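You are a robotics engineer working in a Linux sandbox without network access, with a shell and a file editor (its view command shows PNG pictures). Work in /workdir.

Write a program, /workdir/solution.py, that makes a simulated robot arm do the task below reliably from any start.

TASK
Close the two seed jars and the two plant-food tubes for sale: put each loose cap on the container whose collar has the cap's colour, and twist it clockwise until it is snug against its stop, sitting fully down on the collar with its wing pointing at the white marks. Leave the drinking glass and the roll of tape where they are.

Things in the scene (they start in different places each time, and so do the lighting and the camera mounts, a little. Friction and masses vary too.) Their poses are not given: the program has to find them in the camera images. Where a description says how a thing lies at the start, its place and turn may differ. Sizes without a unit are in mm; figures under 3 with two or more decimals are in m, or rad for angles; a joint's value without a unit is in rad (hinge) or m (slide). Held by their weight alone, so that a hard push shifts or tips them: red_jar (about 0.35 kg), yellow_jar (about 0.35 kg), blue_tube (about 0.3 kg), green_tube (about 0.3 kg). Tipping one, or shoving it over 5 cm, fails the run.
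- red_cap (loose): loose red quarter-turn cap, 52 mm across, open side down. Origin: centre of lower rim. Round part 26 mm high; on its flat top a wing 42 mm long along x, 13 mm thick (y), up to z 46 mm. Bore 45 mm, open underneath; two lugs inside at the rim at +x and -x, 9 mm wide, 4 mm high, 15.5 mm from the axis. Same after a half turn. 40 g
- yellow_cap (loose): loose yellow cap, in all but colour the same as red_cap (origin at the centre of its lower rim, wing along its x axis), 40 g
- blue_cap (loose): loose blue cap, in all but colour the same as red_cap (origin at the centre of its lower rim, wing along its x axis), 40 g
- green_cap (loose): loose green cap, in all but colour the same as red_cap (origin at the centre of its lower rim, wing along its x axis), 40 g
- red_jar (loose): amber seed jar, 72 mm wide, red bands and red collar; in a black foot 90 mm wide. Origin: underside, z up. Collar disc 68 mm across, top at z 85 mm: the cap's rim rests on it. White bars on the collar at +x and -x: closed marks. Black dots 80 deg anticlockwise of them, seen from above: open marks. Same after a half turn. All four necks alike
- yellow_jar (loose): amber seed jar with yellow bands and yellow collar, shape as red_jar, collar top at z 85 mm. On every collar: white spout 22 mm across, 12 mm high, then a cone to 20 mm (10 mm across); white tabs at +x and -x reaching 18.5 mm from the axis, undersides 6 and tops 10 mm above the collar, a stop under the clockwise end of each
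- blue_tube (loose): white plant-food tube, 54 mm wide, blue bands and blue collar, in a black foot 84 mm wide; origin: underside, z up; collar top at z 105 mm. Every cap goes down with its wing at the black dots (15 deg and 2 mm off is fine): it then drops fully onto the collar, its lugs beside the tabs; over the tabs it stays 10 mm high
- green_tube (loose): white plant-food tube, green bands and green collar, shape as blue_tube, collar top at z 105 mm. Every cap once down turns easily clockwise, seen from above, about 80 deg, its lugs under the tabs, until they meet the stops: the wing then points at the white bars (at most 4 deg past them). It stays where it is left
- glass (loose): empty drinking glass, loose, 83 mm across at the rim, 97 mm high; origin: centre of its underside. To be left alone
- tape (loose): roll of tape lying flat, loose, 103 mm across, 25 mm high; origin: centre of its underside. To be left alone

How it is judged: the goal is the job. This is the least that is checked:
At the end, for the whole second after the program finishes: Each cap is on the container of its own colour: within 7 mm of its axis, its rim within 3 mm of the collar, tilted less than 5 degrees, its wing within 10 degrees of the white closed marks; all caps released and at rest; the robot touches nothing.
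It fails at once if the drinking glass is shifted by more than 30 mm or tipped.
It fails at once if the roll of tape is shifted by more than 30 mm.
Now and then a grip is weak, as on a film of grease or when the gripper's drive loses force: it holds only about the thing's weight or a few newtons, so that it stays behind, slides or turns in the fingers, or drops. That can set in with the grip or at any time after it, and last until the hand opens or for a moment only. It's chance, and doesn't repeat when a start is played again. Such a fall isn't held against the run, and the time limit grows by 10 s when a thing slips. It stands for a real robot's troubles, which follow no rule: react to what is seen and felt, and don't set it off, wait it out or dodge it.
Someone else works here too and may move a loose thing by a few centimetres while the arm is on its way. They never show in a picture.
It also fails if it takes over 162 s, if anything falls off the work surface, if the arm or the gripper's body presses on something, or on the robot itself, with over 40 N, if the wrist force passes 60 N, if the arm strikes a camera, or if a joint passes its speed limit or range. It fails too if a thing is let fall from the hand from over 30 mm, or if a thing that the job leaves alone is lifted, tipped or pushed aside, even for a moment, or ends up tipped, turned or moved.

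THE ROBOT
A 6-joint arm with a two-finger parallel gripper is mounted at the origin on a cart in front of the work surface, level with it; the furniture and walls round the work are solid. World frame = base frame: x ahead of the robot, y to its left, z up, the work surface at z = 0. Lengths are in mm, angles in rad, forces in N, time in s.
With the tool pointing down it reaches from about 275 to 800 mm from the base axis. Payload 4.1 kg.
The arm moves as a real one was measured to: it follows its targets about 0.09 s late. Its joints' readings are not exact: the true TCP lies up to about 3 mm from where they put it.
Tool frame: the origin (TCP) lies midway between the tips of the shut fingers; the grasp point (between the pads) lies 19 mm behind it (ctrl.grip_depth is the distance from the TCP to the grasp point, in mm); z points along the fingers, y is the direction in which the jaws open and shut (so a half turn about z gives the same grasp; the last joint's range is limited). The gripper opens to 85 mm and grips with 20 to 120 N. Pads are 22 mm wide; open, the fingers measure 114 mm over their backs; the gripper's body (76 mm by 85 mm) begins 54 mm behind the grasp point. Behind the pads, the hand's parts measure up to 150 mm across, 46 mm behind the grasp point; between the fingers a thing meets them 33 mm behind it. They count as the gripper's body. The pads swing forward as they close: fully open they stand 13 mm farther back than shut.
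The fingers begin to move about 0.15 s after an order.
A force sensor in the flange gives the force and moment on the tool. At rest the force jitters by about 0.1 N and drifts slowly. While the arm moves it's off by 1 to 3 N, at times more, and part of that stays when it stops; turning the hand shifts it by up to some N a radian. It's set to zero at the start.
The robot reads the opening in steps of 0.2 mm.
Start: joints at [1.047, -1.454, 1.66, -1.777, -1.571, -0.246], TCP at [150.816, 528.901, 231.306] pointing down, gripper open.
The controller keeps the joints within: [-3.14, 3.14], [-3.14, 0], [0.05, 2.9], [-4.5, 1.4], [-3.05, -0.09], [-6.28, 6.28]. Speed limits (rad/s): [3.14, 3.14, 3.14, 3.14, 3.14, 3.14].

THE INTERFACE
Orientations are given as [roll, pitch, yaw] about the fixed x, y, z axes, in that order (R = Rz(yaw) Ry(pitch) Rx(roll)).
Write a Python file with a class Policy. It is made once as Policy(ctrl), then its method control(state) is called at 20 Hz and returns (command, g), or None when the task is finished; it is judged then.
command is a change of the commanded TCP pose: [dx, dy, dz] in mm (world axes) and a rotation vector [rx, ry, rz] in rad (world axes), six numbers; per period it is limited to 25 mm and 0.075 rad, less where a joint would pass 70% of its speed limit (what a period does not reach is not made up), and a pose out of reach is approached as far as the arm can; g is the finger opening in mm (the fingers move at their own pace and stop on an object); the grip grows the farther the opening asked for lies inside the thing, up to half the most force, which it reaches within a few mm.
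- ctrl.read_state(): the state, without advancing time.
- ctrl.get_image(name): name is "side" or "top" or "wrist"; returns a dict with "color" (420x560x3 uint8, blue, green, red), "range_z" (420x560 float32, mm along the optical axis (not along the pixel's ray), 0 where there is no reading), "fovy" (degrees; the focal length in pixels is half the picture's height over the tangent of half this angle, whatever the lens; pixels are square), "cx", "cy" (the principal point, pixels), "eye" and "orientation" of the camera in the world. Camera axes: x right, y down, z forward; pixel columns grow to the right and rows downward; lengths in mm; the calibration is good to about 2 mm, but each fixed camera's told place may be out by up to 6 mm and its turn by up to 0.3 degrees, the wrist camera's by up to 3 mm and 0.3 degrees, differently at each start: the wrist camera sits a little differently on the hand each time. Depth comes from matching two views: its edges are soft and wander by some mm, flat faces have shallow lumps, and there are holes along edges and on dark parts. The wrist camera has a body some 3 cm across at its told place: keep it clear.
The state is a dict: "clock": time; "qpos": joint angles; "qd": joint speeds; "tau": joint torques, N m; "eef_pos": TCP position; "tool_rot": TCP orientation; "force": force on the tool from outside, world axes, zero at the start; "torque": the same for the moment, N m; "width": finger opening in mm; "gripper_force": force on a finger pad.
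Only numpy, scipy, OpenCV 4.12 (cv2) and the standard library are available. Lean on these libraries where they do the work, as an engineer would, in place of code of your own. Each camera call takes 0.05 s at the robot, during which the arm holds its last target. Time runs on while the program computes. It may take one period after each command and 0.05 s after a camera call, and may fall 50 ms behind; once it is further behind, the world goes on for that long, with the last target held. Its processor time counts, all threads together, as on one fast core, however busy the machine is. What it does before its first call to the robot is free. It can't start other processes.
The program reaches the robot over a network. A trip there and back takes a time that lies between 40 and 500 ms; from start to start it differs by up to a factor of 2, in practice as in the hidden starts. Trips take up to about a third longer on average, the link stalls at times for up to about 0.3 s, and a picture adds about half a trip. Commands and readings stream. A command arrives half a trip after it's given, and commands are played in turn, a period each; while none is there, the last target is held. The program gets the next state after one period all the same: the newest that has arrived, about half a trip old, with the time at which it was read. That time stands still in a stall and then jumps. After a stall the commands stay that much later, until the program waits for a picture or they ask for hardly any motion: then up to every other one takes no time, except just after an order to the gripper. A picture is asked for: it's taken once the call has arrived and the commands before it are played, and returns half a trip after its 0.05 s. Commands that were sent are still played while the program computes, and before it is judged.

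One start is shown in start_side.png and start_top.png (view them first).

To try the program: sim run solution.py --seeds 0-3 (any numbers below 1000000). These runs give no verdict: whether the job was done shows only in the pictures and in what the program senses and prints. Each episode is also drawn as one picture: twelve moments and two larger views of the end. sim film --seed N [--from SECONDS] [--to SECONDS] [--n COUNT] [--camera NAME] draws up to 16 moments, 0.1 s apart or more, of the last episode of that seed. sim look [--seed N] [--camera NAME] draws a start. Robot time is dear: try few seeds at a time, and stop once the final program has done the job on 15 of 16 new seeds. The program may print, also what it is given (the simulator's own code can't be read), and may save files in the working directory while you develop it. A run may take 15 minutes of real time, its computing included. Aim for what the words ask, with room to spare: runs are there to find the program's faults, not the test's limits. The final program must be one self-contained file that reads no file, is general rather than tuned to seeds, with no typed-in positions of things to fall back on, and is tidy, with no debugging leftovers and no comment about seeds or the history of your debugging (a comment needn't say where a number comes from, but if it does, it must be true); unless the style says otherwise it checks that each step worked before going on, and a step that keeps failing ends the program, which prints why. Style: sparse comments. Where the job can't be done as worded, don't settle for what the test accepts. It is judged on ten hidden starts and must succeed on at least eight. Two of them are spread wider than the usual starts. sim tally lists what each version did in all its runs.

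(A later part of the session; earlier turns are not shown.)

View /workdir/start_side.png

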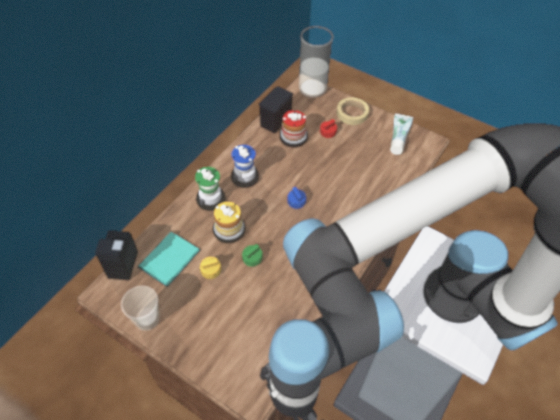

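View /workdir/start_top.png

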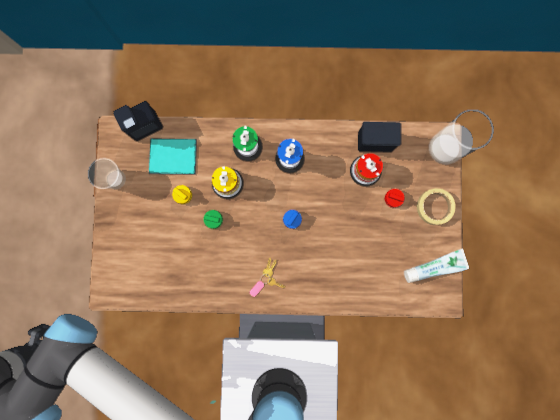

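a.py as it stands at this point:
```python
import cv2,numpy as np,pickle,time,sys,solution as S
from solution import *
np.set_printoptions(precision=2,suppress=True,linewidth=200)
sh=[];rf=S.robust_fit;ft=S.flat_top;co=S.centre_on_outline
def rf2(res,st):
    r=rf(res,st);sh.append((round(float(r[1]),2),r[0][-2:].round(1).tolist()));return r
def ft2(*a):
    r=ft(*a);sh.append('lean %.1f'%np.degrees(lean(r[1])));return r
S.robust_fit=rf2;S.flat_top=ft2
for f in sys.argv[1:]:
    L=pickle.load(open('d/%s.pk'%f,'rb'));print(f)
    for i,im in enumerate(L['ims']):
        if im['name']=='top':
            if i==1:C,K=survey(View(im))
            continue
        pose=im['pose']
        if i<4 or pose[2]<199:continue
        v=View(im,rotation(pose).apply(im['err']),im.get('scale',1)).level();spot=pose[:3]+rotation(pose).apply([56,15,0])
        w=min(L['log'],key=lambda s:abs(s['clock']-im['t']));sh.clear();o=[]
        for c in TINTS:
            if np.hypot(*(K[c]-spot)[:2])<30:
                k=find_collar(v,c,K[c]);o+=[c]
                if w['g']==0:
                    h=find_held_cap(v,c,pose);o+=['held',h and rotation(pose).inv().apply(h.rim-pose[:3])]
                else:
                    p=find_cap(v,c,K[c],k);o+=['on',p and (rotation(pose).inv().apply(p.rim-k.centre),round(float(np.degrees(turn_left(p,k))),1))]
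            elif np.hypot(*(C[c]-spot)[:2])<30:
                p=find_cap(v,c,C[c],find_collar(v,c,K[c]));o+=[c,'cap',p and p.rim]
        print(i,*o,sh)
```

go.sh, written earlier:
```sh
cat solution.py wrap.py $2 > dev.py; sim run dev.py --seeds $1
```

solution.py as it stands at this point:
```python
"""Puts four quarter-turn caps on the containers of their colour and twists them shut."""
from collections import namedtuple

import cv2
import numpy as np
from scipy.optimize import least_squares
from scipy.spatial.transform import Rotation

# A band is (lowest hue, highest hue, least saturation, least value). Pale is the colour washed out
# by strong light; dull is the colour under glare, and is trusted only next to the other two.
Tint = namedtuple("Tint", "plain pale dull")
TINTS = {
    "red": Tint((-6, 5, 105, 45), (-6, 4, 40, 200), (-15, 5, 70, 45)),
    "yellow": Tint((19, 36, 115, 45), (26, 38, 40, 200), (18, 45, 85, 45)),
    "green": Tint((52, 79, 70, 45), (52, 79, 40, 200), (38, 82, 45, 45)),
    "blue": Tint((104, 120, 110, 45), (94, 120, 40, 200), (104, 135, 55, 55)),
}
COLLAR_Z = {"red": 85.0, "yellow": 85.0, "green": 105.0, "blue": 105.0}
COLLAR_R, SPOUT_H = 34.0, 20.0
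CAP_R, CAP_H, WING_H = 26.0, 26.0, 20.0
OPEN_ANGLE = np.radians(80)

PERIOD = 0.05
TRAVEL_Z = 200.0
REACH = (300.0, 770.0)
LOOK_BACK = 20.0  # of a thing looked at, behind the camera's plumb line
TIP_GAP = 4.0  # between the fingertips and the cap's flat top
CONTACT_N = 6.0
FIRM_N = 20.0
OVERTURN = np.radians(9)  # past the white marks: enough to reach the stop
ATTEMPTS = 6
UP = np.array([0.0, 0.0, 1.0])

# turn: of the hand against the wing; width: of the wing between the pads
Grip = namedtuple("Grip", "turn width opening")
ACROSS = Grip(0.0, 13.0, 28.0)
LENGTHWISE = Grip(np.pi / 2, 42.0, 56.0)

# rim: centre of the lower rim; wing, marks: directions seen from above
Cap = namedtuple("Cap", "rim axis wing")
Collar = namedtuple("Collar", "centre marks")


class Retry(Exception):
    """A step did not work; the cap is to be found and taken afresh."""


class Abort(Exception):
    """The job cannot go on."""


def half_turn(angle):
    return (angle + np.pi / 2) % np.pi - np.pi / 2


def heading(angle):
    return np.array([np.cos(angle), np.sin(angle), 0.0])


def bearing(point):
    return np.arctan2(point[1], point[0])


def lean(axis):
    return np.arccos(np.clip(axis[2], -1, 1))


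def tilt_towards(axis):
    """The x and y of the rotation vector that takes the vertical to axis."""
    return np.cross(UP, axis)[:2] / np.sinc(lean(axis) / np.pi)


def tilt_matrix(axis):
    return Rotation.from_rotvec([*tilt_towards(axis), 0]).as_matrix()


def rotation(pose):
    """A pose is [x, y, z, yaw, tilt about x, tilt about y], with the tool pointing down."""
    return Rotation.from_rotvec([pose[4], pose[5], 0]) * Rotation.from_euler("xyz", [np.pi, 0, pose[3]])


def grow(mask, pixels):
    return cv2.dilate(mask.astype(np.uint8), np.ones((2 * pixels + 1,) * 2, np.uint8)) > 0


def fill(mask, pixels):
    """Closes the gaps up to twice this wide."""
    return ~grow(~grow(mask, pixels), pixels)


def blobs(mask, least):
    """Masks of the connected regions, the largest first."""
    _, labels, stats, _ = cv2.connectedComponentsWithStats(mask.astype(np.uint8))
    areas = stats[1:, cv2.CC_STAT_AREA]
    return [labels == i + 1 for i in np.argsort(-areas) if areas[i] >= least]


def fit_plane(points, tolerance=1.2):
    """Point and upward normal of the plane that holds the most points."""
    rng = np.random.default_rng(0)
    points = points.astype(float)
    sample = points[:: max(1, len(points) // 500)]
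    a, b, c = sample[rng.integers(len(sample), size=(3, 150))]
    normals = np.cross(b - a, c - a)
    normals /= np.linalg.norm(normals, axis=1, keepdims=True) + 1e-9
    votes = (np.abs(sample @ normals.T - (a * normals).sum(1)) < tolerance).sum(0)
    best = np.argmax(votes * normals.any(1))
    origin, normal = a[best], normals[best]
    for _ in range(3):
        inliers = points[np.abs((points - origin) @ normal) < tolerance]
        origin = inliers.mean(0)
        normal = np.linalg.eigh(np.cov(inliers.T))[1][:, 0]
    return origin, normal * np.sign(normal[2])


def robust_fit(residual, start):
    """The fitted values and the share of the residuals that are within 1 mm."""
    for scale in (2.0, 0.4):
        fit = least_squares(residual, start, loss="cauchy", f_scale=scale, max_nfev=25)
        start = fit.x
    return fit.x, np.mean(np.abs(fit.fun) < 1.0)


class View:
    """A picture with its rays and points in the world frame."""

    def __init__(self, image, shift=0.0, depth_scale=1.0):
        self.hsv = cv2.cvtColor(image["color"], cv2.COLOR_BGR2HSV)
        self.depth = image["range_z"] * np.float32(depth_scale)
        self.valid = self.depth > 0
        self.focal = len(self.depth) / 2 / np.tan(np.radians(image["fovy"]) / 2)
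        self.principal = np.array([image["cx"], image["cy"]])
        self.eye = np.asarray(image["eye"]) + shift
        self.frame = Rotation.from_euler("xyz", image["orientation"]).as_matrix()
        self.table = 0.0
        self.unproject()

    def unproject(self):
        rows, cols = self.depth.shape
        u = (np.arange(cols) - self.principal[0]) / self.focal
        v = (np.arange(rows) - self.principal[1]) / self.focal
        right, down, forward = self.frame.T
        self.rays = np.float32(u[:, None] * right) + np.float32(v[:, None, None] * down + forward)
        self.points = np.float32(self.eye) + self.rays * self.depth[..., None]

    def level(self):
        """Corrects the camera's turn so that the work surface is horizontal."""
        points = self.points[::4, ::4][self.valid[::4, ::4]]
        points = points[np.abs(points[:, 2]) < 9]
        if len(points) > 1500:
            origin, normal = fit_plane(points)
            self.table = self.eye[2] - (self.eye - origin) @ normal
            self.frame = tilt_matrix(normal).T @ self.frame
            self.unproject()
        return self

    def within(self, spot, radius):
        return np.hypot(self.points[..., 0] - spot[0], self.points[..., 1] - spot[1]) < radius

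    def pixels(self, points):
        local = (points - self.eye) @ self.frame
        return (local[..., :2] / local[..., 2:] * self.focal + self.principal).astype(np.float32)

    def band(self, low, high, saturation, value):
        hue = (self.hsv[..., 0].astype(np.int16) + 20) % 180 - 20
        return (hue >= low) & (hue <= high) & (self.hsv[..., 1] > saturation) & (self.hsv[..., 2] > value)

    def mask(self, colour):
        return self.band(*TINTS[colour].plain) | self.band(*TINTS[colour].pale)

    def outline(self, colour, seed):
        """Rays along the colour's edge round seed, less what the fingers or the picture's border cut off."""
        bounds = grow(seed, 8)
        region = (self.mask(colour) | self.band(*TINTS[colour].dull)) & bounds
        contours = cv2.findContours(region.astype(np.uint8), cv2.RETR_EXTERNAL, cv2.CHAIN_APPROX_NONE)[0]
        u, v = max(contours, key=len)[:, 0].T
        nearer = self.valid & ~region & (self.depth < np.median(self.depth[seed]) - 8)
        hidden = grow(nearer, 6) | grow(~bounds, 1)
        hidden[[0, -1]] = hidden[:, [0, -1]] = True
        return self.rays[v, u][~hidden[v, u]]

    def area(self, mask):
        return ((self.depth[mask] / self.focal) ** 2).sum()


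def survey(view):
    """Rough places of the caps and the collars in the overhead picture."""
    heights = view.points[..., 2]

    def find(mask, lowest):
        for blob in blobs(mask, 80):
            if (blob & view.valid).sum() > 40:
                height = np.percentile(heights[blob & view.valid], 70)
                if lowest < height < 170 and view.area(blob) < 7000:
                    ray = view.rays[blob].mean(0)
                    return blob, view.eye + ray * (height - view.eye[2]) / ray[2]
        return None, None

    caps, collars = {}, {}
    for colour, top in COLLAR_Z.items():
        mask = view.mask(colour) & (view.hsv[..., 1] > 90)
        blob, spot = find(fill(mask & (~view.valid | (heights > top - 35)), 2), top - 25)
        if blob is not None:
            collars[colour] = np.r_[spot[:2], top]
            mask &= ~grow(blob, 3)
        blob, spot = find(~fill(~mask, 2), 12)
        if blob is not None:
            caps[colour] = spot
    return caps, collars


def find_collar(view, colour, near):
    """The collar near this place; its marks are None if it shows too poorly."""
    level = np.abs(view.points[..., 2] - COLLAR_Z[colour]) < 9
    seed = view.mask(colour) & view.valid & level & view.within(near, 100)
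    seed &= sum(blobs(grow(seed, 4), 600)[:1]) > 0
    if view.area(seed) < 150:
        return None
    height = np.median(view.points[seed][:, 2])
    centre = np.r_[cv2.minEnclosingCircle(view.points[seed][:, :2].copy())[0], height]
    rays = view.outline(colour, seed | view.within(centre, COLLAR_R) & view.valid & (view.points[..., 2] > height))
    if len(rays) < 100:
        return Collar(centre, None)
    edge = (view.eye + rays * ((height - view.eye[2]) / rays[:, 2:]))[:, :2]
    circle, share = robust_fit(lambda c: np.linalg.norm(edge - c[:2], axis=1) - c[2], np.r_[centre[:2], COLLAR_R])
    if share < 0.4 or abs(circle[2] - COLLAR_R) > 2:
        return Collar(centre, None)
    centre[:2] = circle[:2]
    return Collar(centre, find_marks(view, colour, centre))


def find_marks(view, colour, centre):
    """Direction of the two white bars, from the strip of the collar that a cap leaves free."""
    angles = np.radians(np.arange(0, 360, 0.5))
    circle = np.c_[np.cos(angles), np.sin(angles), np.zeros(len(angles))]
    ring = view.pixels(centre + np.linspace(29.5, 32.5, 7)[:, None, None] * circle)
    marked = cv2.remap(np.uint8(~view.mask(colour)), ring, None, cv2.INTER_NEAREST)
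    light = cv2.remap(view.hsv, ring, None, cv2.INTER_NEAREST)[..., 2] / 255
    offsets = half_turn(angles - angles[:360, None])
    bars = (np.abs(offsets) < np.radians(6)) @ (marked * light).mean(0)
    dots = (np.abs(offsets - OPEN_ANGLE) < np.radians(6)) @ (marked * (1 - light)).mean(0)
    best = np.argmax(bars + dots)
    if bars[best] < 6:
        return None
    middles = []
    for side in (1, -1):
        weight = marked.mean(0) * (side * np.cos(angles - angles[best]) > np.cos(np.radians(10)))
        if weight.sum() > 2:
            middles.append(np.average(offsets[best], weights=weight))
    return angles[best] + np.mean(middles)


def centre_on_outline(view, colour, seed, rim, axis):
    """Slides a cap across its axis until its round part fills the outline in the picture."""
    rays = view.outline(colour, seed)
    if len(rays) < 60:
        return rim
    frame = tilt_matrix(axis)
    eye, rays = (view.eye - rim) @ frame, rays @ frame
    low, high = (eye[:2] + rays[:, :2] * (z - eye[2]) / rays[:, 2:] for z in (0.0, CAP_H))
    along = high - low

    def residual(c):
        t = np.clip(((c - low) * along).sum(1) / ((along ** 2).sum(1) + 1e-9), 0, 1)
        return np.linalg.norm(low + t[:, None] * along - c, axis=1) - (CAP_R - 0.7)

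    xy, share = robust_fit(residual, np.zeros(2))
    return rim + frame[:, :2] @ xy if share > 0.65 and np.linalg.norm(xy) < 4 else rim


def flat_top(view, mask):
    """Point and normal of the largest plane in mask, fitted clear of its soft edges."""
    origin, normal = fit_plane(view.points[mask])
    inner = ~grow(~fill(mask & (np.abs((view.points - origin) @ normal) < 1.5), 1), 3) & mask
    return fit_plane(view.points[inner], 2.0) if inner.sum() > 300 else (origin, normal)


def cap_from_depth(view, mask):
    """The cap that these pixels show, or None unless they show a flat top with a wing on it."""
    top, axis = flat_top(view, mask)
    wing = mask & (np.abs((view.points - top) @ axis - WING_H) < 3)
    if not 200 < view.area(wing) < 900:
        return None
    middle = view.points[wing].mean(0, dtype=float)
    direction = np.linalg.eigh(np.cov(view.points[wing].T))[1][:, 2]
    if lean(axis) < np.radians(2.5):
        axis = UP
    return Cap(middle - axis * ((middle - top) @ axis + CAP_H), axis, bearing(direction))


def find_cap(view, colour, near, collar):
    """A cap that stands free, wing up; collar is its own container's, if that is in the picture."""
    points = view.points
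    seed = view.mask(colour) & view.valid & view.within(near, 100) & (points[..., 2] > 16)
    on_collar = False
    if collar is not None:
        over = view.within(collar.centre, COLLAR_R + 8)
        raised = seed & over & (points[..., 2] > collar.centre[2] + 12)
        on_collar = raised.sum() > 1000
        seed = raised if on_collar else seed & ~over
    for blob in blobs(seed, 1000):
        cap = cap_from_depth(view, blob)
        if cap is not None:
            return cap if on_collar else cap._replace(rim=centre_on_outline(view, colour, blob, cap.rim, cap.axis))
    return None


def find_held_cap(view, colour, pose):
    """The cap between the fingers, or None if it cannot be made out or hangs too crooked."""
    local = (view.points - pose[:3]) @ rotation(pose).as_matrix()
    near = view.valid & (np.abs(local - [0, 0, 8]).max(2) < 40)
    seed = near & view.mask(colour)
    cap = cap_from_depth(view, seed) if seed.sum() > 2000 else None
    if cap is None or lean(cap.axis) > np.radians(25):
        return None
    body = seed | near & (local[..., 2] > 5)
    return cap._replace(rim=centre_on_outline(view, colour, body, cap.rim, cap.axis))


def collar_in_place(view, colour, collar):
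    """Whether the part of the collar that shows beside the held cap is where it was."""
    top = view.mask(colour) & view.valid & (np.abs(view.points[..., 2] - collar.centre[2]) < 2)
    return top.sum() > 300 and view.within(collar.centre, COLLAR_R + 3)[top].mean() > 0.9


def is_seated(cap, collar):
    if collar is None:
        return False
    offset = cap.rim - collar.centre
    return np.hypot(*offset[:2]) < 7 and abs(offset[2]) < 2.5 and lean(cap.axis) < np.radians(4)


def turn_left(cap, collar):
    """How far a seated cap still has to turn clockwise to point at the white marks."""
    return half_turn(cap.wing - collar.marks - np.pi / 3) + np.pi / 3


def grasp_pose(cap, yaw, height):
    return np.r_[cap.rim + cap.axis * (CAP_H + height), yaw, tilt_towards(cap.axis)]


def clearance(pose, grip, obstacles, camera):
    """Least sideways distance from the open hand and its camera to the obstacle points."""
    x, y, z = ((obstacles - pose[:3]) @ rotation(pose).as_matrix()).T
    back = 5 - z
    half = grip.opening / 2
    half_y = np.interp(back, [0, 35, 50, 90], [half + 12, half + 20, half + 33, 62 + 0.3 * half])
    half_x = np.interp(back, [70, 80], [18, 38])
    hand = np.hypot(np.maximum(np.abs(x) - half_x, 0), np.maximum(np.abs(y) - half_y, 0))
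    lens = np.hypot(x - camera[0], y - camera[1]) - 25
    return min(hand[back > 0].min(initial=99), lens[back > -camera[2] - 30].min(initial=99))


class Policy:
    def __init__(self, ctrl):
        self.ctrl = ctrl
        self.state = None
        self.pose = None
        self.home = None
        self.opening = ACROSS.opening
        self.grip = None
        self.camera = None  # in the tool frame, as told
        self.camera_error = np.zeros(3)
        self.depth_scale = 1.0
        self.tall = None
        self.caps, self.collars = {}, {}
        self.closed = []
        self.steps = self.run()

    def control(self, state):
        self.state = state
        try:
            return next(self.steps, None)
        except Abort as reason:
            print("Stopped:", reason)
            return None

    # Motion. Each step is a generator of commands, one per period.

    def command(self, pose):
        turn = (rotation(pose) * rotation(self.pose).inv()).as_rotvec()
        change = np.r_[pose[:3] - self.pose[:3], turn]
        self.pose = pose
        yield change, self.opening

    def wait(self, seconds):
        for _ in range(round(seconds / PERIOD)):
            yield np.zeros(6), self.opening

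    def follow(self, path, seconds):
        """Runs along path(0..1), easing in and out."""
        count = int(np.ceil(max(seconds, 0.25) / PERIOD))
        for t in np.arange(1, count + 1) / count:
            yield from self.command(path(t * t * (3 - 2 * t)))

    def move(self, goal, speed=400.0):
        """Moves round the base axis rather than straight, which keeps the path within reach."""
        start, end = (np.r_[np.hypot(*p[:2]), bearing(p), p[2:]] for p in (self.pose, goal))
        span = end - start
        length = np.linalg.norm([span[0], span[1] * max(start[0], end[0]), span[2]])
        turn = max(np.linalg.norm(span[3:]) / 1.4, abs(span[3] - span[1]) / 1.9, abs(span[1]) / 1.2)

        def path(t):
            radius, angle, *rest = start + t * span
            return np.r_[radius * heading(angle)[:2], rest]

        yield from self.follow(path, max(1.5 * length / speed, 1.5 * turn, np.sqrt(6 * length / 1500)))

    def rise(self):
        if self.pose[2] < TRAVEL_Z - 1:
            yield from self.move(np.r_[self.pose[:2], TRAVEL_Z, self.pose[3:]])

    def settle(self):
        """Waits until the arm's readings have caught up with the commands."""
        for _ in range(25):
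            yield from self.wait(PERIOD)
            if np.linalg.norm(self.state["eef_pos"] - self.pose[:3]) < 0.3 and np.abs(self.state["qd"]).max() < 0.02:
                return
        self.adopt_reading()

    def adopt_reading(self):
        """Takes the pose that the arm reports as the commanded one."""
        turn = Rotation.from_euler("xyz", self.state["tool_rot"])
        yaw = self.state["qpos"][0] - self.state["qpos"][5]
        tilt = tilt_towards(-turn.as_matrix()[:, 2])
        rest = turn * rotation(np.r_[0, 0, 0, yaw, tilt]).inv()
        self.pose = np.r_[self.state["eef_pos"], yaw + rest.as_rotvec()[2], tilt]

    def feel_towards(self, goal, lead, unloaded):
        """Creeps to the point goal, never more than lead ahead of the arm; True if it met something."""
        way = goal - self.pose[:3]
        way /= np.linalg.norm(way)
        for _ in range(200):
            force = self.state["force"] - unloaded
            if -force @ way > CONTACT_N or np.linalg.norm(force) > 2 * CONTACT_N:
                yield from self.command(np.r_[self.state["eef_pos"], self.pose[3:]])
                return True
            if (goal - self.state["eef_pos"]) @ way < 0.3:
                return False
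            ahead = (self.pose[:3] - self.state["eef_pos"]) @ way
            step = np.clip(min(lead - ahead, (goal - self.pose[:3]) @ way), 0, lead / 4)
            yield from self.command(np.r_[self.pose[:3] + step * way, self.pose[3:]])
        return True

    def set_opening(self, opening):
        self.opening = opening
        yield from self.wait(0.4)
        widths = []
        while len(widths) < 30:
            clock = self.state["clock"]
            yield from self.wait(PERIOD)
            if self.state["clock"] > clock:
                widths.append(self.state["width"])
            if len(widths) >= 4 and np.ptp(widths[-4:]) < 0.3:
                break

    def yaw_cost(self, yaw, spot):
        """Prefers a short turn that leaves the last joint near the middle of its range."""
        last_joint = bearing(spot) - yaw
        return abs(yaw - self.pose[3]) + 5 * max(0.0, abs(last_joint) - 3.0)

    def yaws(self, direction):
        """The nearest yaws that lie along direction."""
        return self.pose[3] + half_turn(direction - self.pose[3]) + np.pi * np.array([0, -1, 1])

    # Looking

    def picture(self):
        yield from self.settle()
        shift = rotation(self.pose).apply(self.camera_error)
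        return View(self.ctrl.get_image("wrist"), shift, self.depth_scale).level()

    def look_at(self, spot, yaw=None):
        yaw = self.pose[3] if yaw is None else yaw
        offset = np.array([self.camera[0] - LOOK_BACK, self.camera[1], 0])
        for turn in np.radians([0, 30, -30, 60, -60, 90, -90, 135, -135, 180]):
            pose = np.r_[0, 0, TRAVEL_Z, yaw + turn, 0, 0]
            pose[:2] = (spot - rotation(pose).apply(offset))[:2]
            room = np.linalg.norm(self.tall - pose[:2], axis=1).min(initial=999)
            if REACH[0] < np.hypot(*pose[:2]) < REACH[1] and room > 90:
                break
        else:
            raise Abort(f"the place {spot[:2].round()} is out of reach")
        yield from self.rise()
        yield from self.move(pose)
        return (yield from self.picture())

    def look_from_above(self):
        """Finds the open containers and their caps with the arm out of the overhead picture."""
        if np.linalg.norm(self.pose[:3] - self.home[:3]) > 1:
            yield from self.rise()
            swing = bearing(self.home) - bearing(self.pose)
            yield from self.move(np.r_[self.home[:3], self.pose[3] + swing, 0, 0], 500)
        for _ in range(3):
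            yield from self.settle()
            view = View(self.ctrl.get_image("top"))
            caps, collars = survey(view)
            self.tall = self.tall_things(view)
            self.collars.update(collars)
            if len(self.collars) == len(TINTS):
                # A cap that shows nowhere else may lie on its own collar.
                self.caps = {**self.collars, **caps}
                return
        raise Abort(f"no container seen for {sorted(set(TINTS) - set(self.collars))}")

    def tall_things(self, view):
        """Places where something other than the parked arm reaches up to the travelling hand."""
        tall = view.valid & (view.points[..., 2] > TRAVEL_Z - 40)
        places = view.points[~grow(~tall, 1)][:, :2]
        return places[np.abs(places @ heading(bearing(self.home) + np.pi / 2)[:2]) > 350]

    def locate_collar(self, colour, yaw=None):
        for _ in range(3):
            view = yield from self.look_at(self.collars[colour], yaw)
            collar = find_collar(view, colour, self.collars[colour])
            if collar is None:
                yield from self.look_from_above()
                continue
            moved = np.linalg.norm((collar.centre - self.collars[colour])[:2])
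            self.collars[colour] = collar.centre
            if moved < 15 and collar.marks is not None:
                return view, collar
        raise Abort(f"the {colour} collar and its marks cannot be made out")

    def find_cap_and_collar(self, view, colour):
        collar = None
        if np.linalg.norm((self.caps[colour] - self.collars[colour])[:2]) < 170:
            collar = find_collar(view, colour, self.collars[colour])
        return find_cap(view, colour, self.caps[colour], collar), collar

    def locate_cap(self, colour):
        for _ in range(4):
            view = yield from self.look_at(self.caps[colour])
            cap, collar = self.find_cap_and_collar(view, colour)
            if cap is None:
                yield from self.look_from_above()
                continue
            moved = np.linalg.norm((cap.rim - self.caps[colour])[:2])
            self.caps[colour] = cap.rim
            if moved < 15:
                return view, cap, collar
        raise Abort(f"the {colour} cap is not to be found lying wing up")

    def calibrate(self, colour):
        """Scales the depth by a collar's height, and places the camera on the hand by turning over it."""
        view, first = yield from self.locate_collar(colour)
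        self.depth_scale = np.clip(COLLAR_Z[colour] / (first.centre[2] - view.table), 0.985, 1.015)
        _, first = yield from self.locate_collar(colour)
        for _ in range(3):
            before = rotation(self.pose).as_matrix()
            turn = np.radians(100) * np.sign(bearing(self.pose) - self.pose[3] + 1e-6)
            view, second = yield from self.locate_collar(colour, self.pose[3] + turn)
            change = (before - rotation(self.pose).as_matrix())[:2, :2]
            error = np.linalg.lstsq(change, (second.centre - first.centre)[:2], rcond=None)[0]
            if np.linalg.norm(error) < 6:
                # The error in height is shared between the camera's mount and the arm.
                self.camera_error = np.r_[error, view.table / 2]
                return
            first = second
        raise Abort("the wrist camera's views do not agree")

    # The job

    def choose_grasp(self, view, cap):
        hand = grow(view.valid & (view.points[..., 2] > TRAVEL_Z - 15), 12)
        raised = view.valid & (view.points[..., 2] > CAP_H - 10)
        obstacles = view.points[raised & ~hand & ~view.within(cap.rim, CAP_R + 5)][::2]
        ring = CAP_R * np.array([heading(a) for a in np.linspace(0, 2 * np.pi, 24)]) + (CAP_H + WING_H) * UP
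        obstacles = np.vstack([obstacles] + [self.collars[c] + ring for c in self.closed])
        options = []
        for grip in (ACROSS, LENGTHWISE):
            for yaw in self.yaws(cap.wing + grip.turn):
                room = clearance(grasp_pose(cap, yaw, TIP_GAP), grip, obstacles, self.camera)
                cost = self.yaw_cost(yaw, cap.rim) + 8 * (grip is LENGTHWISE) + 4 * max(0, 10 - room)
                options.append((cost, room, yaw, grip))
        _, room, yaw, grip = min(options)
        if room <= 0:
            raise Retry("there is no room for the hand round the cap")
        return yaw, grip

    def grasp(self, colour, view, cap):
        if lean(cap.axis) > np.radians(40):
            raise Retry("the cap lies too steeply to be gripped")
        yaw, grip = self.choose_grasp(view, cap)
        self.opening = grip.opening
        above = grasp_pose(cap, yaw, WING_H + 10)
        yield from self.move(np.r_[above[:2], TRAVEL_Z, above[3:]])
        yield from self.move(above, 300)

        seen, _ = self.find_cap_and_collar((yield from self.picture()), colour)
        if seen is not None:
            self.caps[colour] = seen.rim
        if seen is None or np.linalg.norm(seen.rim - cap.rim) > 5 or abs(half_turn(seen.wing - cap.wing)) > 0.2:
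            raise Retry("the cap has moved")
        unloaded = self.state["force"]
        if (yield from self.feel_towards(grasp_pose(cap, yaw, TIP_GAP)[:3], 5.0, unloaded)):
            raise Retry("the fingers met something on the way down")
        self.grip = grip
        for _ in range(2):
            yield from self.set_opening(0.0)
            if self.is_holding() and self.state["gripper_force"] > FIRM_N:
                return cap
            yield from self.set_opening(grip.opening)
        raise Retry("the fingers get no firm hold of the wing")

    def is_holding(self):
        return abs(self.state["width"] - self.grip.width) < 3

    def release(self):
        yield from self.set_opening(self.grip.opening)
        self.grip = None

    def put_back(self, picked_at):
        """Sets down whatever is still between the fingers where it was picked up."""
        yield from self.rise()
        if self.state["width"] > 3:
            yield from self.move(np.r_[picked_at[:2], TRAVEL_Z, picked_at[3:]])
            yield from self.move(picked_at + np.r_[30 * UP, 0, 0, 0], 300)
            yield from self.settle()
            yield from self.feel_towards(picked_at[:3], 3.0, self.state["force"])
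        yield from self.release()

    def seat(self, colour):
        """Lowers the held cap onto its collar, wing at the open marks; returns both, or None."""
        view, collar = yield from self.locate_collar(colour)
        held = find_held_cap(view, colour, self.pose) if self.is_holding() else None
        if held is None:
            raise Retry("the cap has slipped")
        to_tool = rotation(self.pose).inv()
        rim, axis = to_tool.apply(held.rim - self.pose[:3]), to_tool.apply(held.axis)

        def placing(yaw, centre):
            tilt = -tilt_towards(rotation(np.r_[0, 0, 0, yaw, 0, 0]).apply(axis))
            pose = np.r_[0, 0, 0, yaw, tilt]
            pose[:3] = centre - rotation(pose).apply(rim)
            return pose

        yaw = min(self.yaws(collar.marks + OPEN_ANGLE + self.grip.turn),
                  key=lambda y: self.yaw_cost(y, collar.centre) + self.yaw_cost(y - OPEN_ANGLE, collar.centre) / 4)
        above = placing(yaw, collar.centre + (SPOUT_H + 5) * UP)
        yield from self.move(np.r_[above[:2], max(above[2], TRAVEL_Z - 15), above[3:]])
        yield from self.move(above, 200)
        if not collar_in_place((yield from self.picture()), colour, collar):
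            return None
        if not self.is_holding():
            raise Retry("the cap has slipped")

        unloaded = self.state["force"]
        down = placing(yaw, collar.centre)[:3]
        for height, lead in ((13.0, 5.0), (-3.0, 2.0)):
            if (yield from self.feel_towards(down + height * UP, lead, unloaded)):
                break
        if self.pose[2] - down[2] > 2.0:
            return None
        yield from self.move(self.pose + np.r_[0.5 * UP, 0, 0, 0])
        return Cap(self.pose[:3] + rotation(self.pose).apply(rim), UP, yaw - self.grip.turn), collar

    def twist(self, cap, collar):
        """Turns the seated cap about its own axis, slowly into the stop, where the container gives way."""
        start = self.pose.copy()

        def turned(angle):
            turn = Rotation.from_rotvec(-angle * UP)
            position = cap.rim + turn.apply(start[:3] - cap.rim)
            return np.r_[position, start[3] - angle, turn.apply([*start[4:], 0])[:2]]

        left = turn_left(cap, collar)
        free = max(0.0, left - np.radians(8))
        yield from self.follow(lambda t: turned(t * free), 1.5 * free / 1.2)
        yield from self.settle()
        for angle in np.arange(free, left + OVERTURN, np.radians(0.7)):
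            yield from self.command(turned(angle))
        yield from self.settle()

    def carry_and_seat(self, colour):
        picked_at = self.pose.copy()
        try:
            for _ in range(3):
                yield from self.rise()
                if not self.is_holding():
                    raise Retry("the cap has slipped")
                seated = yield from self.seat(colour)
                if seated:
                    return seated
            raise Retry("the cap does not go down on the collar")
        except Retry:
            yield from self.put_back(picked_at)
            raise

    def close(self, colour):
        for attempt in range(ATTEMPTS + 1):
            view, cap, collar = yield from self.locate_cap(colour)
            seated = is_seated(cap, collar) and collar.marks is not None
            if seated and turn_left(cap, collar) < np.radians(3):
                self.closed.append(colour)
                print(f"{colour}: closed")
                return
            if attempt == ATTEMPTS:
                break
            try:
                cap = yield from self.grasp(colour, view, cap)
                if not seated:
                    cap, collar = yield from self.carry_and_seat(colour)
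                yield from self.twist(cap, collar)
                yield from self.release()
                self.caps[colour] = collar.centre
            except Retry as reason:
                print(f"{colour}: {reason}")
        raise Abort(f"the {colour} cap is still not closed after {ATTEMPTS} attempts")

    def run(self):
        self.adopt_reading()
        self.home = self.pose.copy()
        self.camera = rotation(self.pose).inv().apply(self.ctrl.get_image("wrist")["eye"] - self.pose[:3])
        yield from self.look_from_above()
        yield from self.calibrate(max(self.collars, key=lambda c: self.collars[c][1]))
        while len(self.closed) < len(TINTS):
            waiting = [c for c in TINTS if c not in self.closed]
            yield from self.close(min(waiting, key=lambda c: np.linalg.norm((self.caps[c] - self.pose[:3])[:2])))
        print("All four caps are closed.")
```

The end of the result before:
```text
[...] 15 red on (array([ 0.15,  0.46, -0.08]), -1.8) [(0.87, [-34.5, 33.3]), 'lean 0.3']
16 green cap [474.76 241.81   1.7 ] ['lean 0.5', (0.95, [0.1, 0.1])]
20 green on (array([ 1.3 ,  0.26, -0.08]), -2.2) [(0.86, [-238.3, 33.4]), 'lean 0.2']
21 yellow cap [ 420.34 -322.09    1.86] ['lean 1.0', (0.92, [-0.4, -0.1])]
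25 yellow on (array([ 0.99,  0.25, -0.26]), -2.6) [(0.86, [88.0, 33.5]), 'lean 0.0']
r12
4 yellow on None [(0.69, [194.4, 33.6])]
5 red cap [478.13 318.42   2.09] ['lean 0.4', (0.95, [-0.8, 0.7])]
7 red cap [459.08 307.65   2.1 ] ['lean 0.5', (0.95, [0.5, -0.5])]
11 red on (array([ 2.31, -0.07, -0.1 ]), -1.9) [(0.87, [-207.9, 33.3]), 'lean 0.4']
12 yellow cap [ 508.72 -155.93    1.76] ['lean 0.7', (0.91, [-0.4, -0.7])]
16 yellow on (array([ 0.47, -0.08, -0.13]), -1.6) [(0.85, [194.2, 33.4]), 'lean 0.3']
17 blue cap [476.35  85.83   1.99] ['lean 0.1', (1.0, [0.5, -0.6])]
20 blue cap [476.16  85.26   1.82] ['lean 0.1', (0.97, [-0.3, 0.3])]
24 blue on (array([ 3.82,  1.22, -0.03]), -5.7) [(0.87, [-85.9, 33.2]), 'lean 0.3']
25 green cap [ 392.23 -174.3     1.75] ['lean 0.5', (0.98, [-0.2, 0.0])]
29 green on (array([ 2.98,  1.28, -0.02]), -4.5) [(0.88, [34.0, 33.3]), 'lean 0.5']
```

```bash
cd /workdir; python3 - <<'E'
s=open('solution.py').read()
def R(a,b):
    global s
    assert s.count(a)==1,a
    s=s.replace(a,b)
def B(a,b,new):
    global s
    i=s.index(a);j=s.index(b,i);s=s[:i]+new+s[j:]
R("def outline(self, colour, seed):","def outline(self, mask, seed):")
R("Rays along the colour's edge round seed","Rays along the mask's edge round seed")
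R("region = (self.mask(colour) | self.band(*TINTS[colour].dull)) & bounds","region = mask & bounds")
R("    rays = view.outline(colour, seed | view.within(centre, COLLAR_R) & view.valid & (view.points[..., 2] > height))\n","    covered = view.valid & view.within(centre, COLLAR_R) & (view.points[..., 2] > height)\n    rays = view.outline(view.mask(colour), seed | covered)\n")
R("rays = view.outline(colour, seed)","rays = view.outline(view.mask(colour) | view.band(*TINTS[colour].dull), seed)")
R("if share > 0.65 and np.linalg.norm(xy) < 4 else rim","if share > 0.6 else rim")
R('''    """Slides a cap across its axis until its round part fills the outline in the picture."""''','''    """Slides a cap across its axis until it fills its outline; leaves it be if the outline fits badly."""''')
R('''    return fit_plane(view.points[inner], 2.0) if inner.sum() > 300 else (origin, normal)
''','''    if inner.sum() > 300:
        origin, normal = fit_plane(view.points[inner], 2.0)
    return origin, UP if lean(normal) < np.radians(2.5) else normal
''')
R('''    if lean(axis) < np.radians(2.5):
        axis = UP
''','')
B("    cap = cap_from_depth(view, seed) if","def collar_in_place",'''    flat = seed & (local[..., 2] > -6)
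    if flat.sum() < 1000:
        return None
    top, axis = flat_top(view, flat)
    if lean(axis) > np.radians(25):
        return None
    rim = pose[:3] - axis * ((pose[:3] - top) @ axis + CAP_H)
    body = seed | near & (local[..., 2] > 5)
    return Cap(centre_on_outline(view, colour, body, rim, axis), axis, None)


''')
open('solution.py','w').write(s)
E
python3 a.py r2 r5 r6 r7 r8 r9 r10 r11 r12 > o.txt; grep held o.txt; grep None o.txt
cat > drop.py <<'E'

_B2=Policy
class Policy(_B2):
    done=None
    def control(s,st):
        r=super().control(st)
        if s.done is None:s.done=set();s.rng=np.random.default_rng(int(abs(st['qd'][0])*1e9)%10000);s.t=None;s.n=0
        k=len(s.closed)
        if r is not None and s.grip and s.opening==0 and k not in s.done and s.t is None and st['eef_pos'][2]>45 and s.n<3:
            s.t=st['clock']+s.rng.uniform(0,4.5);s.done.add(k);s.n+=1
        if r is not None and s.t is not None and st['clock']>s.t:
            if not getattr(s,'said',0):_say('DROP',st['eef_pos']);s.said=1
            if st['clock']<s.t+.35:return r[0],s.grip.width+4 if s.grip else r[1]
            s.t=None;s.said=0
        return r
E
sh go.sh 10-13 drop.py
```

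```text
6 red held [-0.04  0.53 30.01] [(0.89, [-105.2, 33.5]), 'lean 0.0', (0.71, [-0.5, -0.2])]
11 green held [-0.04  0.48 29.52] [(0.84, [11.3, 33.3]), 'lean 0.0', (0.71, [-0.3, -0.4])]
16 blue held [-0.64  0.37 29.41] [(0.81, [-263.6, 33.2]), 'lean 0.0', (0.69, [-0.7, 0.1])]
6 blue held [-0.84  0.69 31.53] [(0.8, [102.1, 33.1]), 'lean 0.0', (0.78, [-0.5, 1.0])]
11 yellow held [ 0.99  0.73 30.93] [(0.84, [75.6, 33.4]), 'lean 0.0', (0.91, [-0.3, -1.2])]
18 green held [-0.56  0.66 30.92] [(0.84, [-155.3, 33.2]), 'lean 0.0', (0.79, [-0.3, 0.8])]
23 red held [-0.2   0.51 30.78] [(0.79, [-188.1, 33.3]), 'lean 0.0', (0.85, [0.1, 0.5])]
8 red held [-0.18  0.43 31.11] [(0.86, [-103.1, 33.2]), 'lean 0.0', (0.92, [-0.4, 0.3])]
13 blue held [-0.81  0.24 30.88] [(0.85, [-25.4, 33.1]), 'lean 0.0', (0.79, [0.6, 0.6])]
18 green held [-0.89  0.23 31.05] [(0.85, [-293.5, 33.1]), 'lean 0.0', (0.74, [0.9, 0.0])]
23 yellow held [-0.54  0.69 31.06] [(0.86, [155.7, 33.3]), 'lean 0.0', (0.8, [-0.8, 0.4])]
7 red held [ 0.11  0.71 30.47] [(0.87, [-93.9, 33.3]), 'lean 0.0', (0.78, [0.1, -0.7])]
12 green held [ 0.07  0.02 30.67] [(0.85, [-255.0, 33.2]), 'lean 0.0', (0.76, [0.1, 0.0])]
17 blue held [-0.    0.06 30.61] [(0.86, [-118.5, 33.1]), 'lean 0.0', (0.77, [0.0, -0.0])]
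22 yellow held [ 0.02  0.96 30.75] [(0.84, [55.1, 33.3]), 'lean 0.0', (0.73, [-0.8, -0.6])]
7 yellow held [ 0.16  0.97 30.58] [(0.84, [120.3, 33.3]), 'lean 0.0', (0.78, [-0.9, -0.4])]
12 blue held [-0.87  0.26 30.9 ] [(0.81, [27.8, 33.1]), 'lean 0.0', (0.79, [0.9, 0.1])]
17 red held [-0.   -0.   30.98] [(0.86, [-276.1, 33.3]), 'lean 0.0', (0.58, [0.6, 0.8])]
22 green held [-0.94  0.46 30.91] [(0.84, [-105.9, 33.1]), 'lean 0.0', (0.79, [0.9, 0.4])]
7 red held [ 0.18  0.33 30.05] [(0.86, [160.9, 33.4]), 'lean 0.0', (0.77, [0.3, -0.2])]
12 yellow held [-0.22  0.59 30.1 ] [(0.89, [-233.0, 33.5]), 'lean 0.0', (0.77, [-0.6, -0.2])]
17 blue held [ 0.29  0.48 30.06] [(0.89, [-107.5, 33.2]), 'lean 0.0', (0.75, [-0.1, -0.6])]
22 green held [ 0.21  0.53 30.76] [(0.87, [36.2, 33.2]), 'lean 0.0', (0.77, [-0.5, -0.2])]
7 green held [ 0.36  1.04 30.62] [(0.85, [73.5, 33.3]), 'lean 0.0', (0.77, [-0.7, -0.9])]
9 green held [ 0.2   1.   36.59] [(0.84, [73.5, 33.3]), 'lean 0.0', (0.82, [-1.0, -0.1])]
14 yellow held [ 0.55  0.15 30.32] [(0.83, [-260.6, 33.3]), 'lean 0.0', (0.76, [0.3, 0.5])]
19 blue held [-0.11  0.61 30.65] [(0.81, [-177.5, 33.1]), 'lean 0.0', (0.74, [-0.3, -0.5])]
24 red held [ 0.22  1.01 30.59] [(0.85, [-9.4, 33.4]), 'lean 0.0', (0.79, [-1.0, -0.2])]
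7 blue held [-0.29  0.61 30.4 ] [(0.8, [-121.5, 33.1]), 'lean 0.0', (0.8, [-0.6, -0.4])]
13 red held [-0.18 -0.4  30.82] [(0.84, [-34.9, 33.3]), 'lean 0.0', (0.91, [-0.2, -0.4])]
18 green held [ 0.07  0.2  30.02] [(0.84, [-238.4, 33.2]), 'lean 0.0', (0.81, [0.1, -0.2])]
23 yellow held [ 0.53  0.59 30.82] [(0.84, [89.0, 33.3]), 'lean 0.0', (0.8, [-0.7, -0.3])]
9 red held [-0.41  0.6  30.37] [(0.84, [-207.6, 33.4]), 'lean 0.0', (0.79, [-0.7, -0.1])]
14 yellow held [ 0.2   0.62 30.32] [(0.84, [194.8, 33.4]), 'lean 0.0', (0.83, [-0.6, 0.0])]
19 blue held [ 0.6   0.76 30.49] [(0.8, [-83.6, 33.1]), 'lean 0.0', (0.8, [-0.2, -0.9])]
22 blue held [-0.15  0.72 30.34] [(0.8, [-83.6, 33.1]), 'lean 0.0', (0.78, [-0.7, -0.3])]
27 green held [-0.25  0.59 30.44] [(0.82, [36.1, 33.1]), 'lean 0.0', (0.78, [-0.4, 0.5])]
4 yellow on None [(0.84, [54.6, 33.4])]
4 yellow on None [(0.85, [120.4, 33.4]), 'lean 0.0']
4 red on None [(0.89, [159.7, 33.4])]
4 green on None [(0.86, [74.6, 33.2]), 'lean 0.0']
4 yellow on None [(0.92, [90.8, 33.4])]
4 yellow on None [(0.84, [194.4, 33.4])]
seed 10: ran (123.0 s, 0.06 s of it while the program computed)
  peaks (forces smoothed over 0.04 s; joint_speed as a share of its limit): {'wrist_N': 30.85, 'joint_speed': 0.47}
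  printed:
    6.6 cal [0.9  2.4  1.34] 1.0056627295992406 83 [ 654.04 -443.69]
    8.0 cap yellow 5 [527.22 146.87   1.13] lean 0.0
    15.3 held 7 (array([-0.14,  0.99, 30.94]), array([0., 0.])) 11.39 61
    16.4 DROP [ 593.13 -242.62  167.47]
    yellow: the cap has slipped
    26.0 ON yellow 11 [-0.07 -1.92 -0.03] lean 0.0 left 78.3 shift [ 6.98 -7.94  1.08] spun -16.2
    35.7 ON yellow 13 [ 0.02 -0.25 -0.1 ] lean 0.0 left -2.9 shift [ 8.01 -6.81  0.93] spun -6.5
    yellow: closed
    36.9 cap blue 14 [ 469.55 -158.85    0.87] lean 0.0
    44.5 held 16 (array([ 0.18,  0.98, 30.95]), array([0., 0.])) 11.39 60
    45.1 DROP [701.84  32.3  195.26]
    blue: the cap has slipped
    54.8 ON blue 20 [ 4.12 -3.78 -5.24] lean 12.1 left 78.5 shift [ 5.42 -2.73  1.48] spun 52.0
    60.6 held 22 (array([ 0.  ,  0.98, 30.72]), array([0., 0.])) 11.39 60
    64.6 seat [0.06 0.02 0.42]
    69.9 ON blue 24 [ 0.77  0.21 -0.09] lean 0.0 left -2.4 shift [ 0.02 -0.78 -0.07] spun -6.5
    blue: closed
    71.4 cap green 25 [419.47  73.73   0.99] lean 0.0
    79.5 held 27 (array([ 0.21,  0.8 , 30.78]), array([0., 0.])) 11.39 60
    81.3 DROP [691.85 123.85 162.03]
    82.1 seat None
    green: the cap has slipped
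    88.1 cap green 29 [417.24  73.94   1.11] lean 0.0
    94.0 held 31 (array([ 0.26,  0.81, 30.96]), array([0., 0.])) 11.39 60
    98.2 seat [ 0.01 -0.02  0.27]
    103.6 ON green 33 [1.23 0.05 0.06] lean 0.0 left -1.3 shift [ 0.09 -0.69 -0.06] spun -6.3
    green: closed
    106.0 cap red 34 [ 400.24 -221.56    0.89] lean 0.0
    111.9 held 36 (array([ 0.14,  0.92, 31.03]), array([0., 0.])) 11.39 60
    116.1 seat [ 0.1  -0.06  0.02]
    121.4 ON red 38 [ 0.6   0.23 -0.01] lean 0.0 left -1.8 shift [-1.02 -1.17  0.17] spun -6.5
    red: closed
    All four caps are closed.
    /workdir/d/r16.pk
seed 11: ran (60.64 s, 0.07 s of it while the program computed)
  peaks (forces smoothed over 0.04 s; joint_speed as a share of its limit): {'wrist_N': 4.37, 'joint_speed': 0.47}
  printed:
    6.5 cal [1.49 0.52 1.21] 1.0020540873489723 94 [ 653.29 -440.42]
    7.6 cap blue 5 [517.45  28.7    1.24] lean 0.0
    7.6 room [19.17 19.17 19.17  0.    0.    0.  ] 13.0
    12.9 DROP [517.73  28.64 148.1 ]
    blue: the cap has slipped
    36.0 cap blue 14 [548.18 -11.18  13.46] lean 32.7
    blue: there is no room for the hand round the cap
    Stopped: the blue cap is not to be found lying wing up
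    /workdir/d/r13.pk
seed 12: ran (122.47 s, 0.1 s of it while the program computed)
  peaks (forces smoothed over 0.04 s; joint_speed as a share of its limit): {'wrist_N': 18.74, 'joint_speed': 0.47}
  printed:
    6.2 cal [-1.66  0.6   2.55] 1.0020980778062676 91 [ 654.17 -439.46]
    7.5 cap yellow 5 [553.33  -0.08   2.36] lean 0.0
    7.5 room [41.31 41.31 41.31  5.15  5.15  5.15] 13.0
    13.0 DROP [553.62  -0.13 167.69]
    yellow: the cap has slipped
    16.0 cap yellow 8 [545.88   2.58   2.54] lean 0.0
    21.8 held 10 (array([ 0.3 ,  0.15, 30.28]), array([0., 0.])) 11.22 61
    26.4 seat [0.14 0.02 0.36]
    31.9 ON yellow 12 [ 0.7  -0.03 -0.25] lean 0.0 left -0.3 shift [-0.2  -0.16 -0.29] spun -6.7
    yellow: closed
    33.6 cap blue 13 [481.72 -74.58   2.51] lean 0.0
    40.8 held 15 (array([-0.14, -0.13, 30.44]), array([0., 0.])) 11.22 61
    41.6 DROP [ 581.12 -250.17  188.15]
    blue: the cap has slipped
    52.6 ON blue 19 [-4.21  3.52 -5.62] lean 12.3 False shift [ 3.07 -6.28  2.63] False
    58.8 held 21 (array([ 0.74,  0.03, 30.2 ]), array([0., 0.])) 11.22 60
    63.1 seat [ 0.14 -0.08  0.51]
    68.5 ON blue 23 [ 0.98 -0.07 -0.11] lean 0.0 left -1.0 shift [-0.25 -0.43 -0.19] spun -6.7
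    blue: closed
    70.1 cap green 24 [ 427.83 -184.89    2.44] lean 0.0
    77.9 held 26 (array([ 0.33,  0.55, 30.85]), array([0., 0.])) 11.22 60
    79.3 DROP [ 596.95 -127.87  163.24]
    80.5 seat None
    green: the cap has slipped
    89.3 ON green 30 [ 0.23 -2.43 -0.05] lean 0.0 left 81.3 shift [ 5.71 -5.3   2.72] spun 35.3
    99.6 ON green 32 [ 1.42 -0.03 -0.31] lean 0.0 left -0.6 shift [ 5.67 -3.44  2.25] spun -7.4
    green: closed
    102.4 cap red 33 [382.27 356.67   2.33] lean 0.0
    110.6 held 35 (array([-0.11,  0.74, 30.68]), array([0., 0.])) 11.22 61
    115.4 seat [0.08 0.01 0.16]
    120.8 ON red 37 [ 0.3  -0.09 -0.19] lean 0.0 left -2.1 shift [-0.95 -0.86 -0.02] spun -6.8
    red: closed
    All four caps are closed.
    /workdir/d/r15.pk
seed 13: ran (80.56 s, 0.08 s of it while the program computed)
  peaks (forces smoothed over 0.04 s; joint_speed as a share of its limit): {'wrist_N': 14.62, 'joint_speed': 0.48}; upsets: ['red_cap was moved 32 mm at 2.5 s']
  printed:
    5.8 cal [-0.39 -0.41  2.43] 0.9976672478995454 153 [ 661.37 -425.09]
    7.0 cap yellow 5 [461.99  91.55   2.51] lean 0.0
    7.0 room [32.31 32.31 32.31  2.09  2.09  2.09] 13.0
    12.6 DROP [546.29  33.58 199.89]
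    12.8 held 7 (array([ 0.44,  0.57, 34.63]), array([0., 0.])) 11.22 60
    yellow: the cap has slipped
    24.1 cap yellow 11 [419.86 -26.37   1.95] lean 0.0
    24.1 room [5.4 5.4 5.4 0.  0.  0. ] 13.0
    30.7 held 13 (array([-0.4 ,  0.05, 30.35]), array([0., 0.])) 11.39 60
    34.9 seat [ 0.03 -0.03  0.23]
    40.3 ON yellow 15 [ 0.4   0.07 -0.19] lean 0.0 left -1.1 shift [ 0.02 -0.05 -0.  ] spun -6.3
    yellow: closed
    41.7 cap red 16 [442.74 -75.7    2.52] lean 0.0
    48.6 DROP [ 593.23 -177.24  199.72]
    48.6 held 18 (array([ 0.  , -0.  , 30.69]), array([0., 0.])) 11.22 60
    red: the cap has slipped
    Stopped: the red cap is not to be found lying wing up
    /workdir/d/r14.pk
seed 10 drawn, picture: /workdir/pics/film_17_10.png
seed 11 drawn, picture: /workdir/pics/film_17_11.png
seed 12 drawn, picture: /workdir/pics/film_17_12.png
seed 13 drawn, picture: /workdir/pics/film_17_13.png
4 run
```

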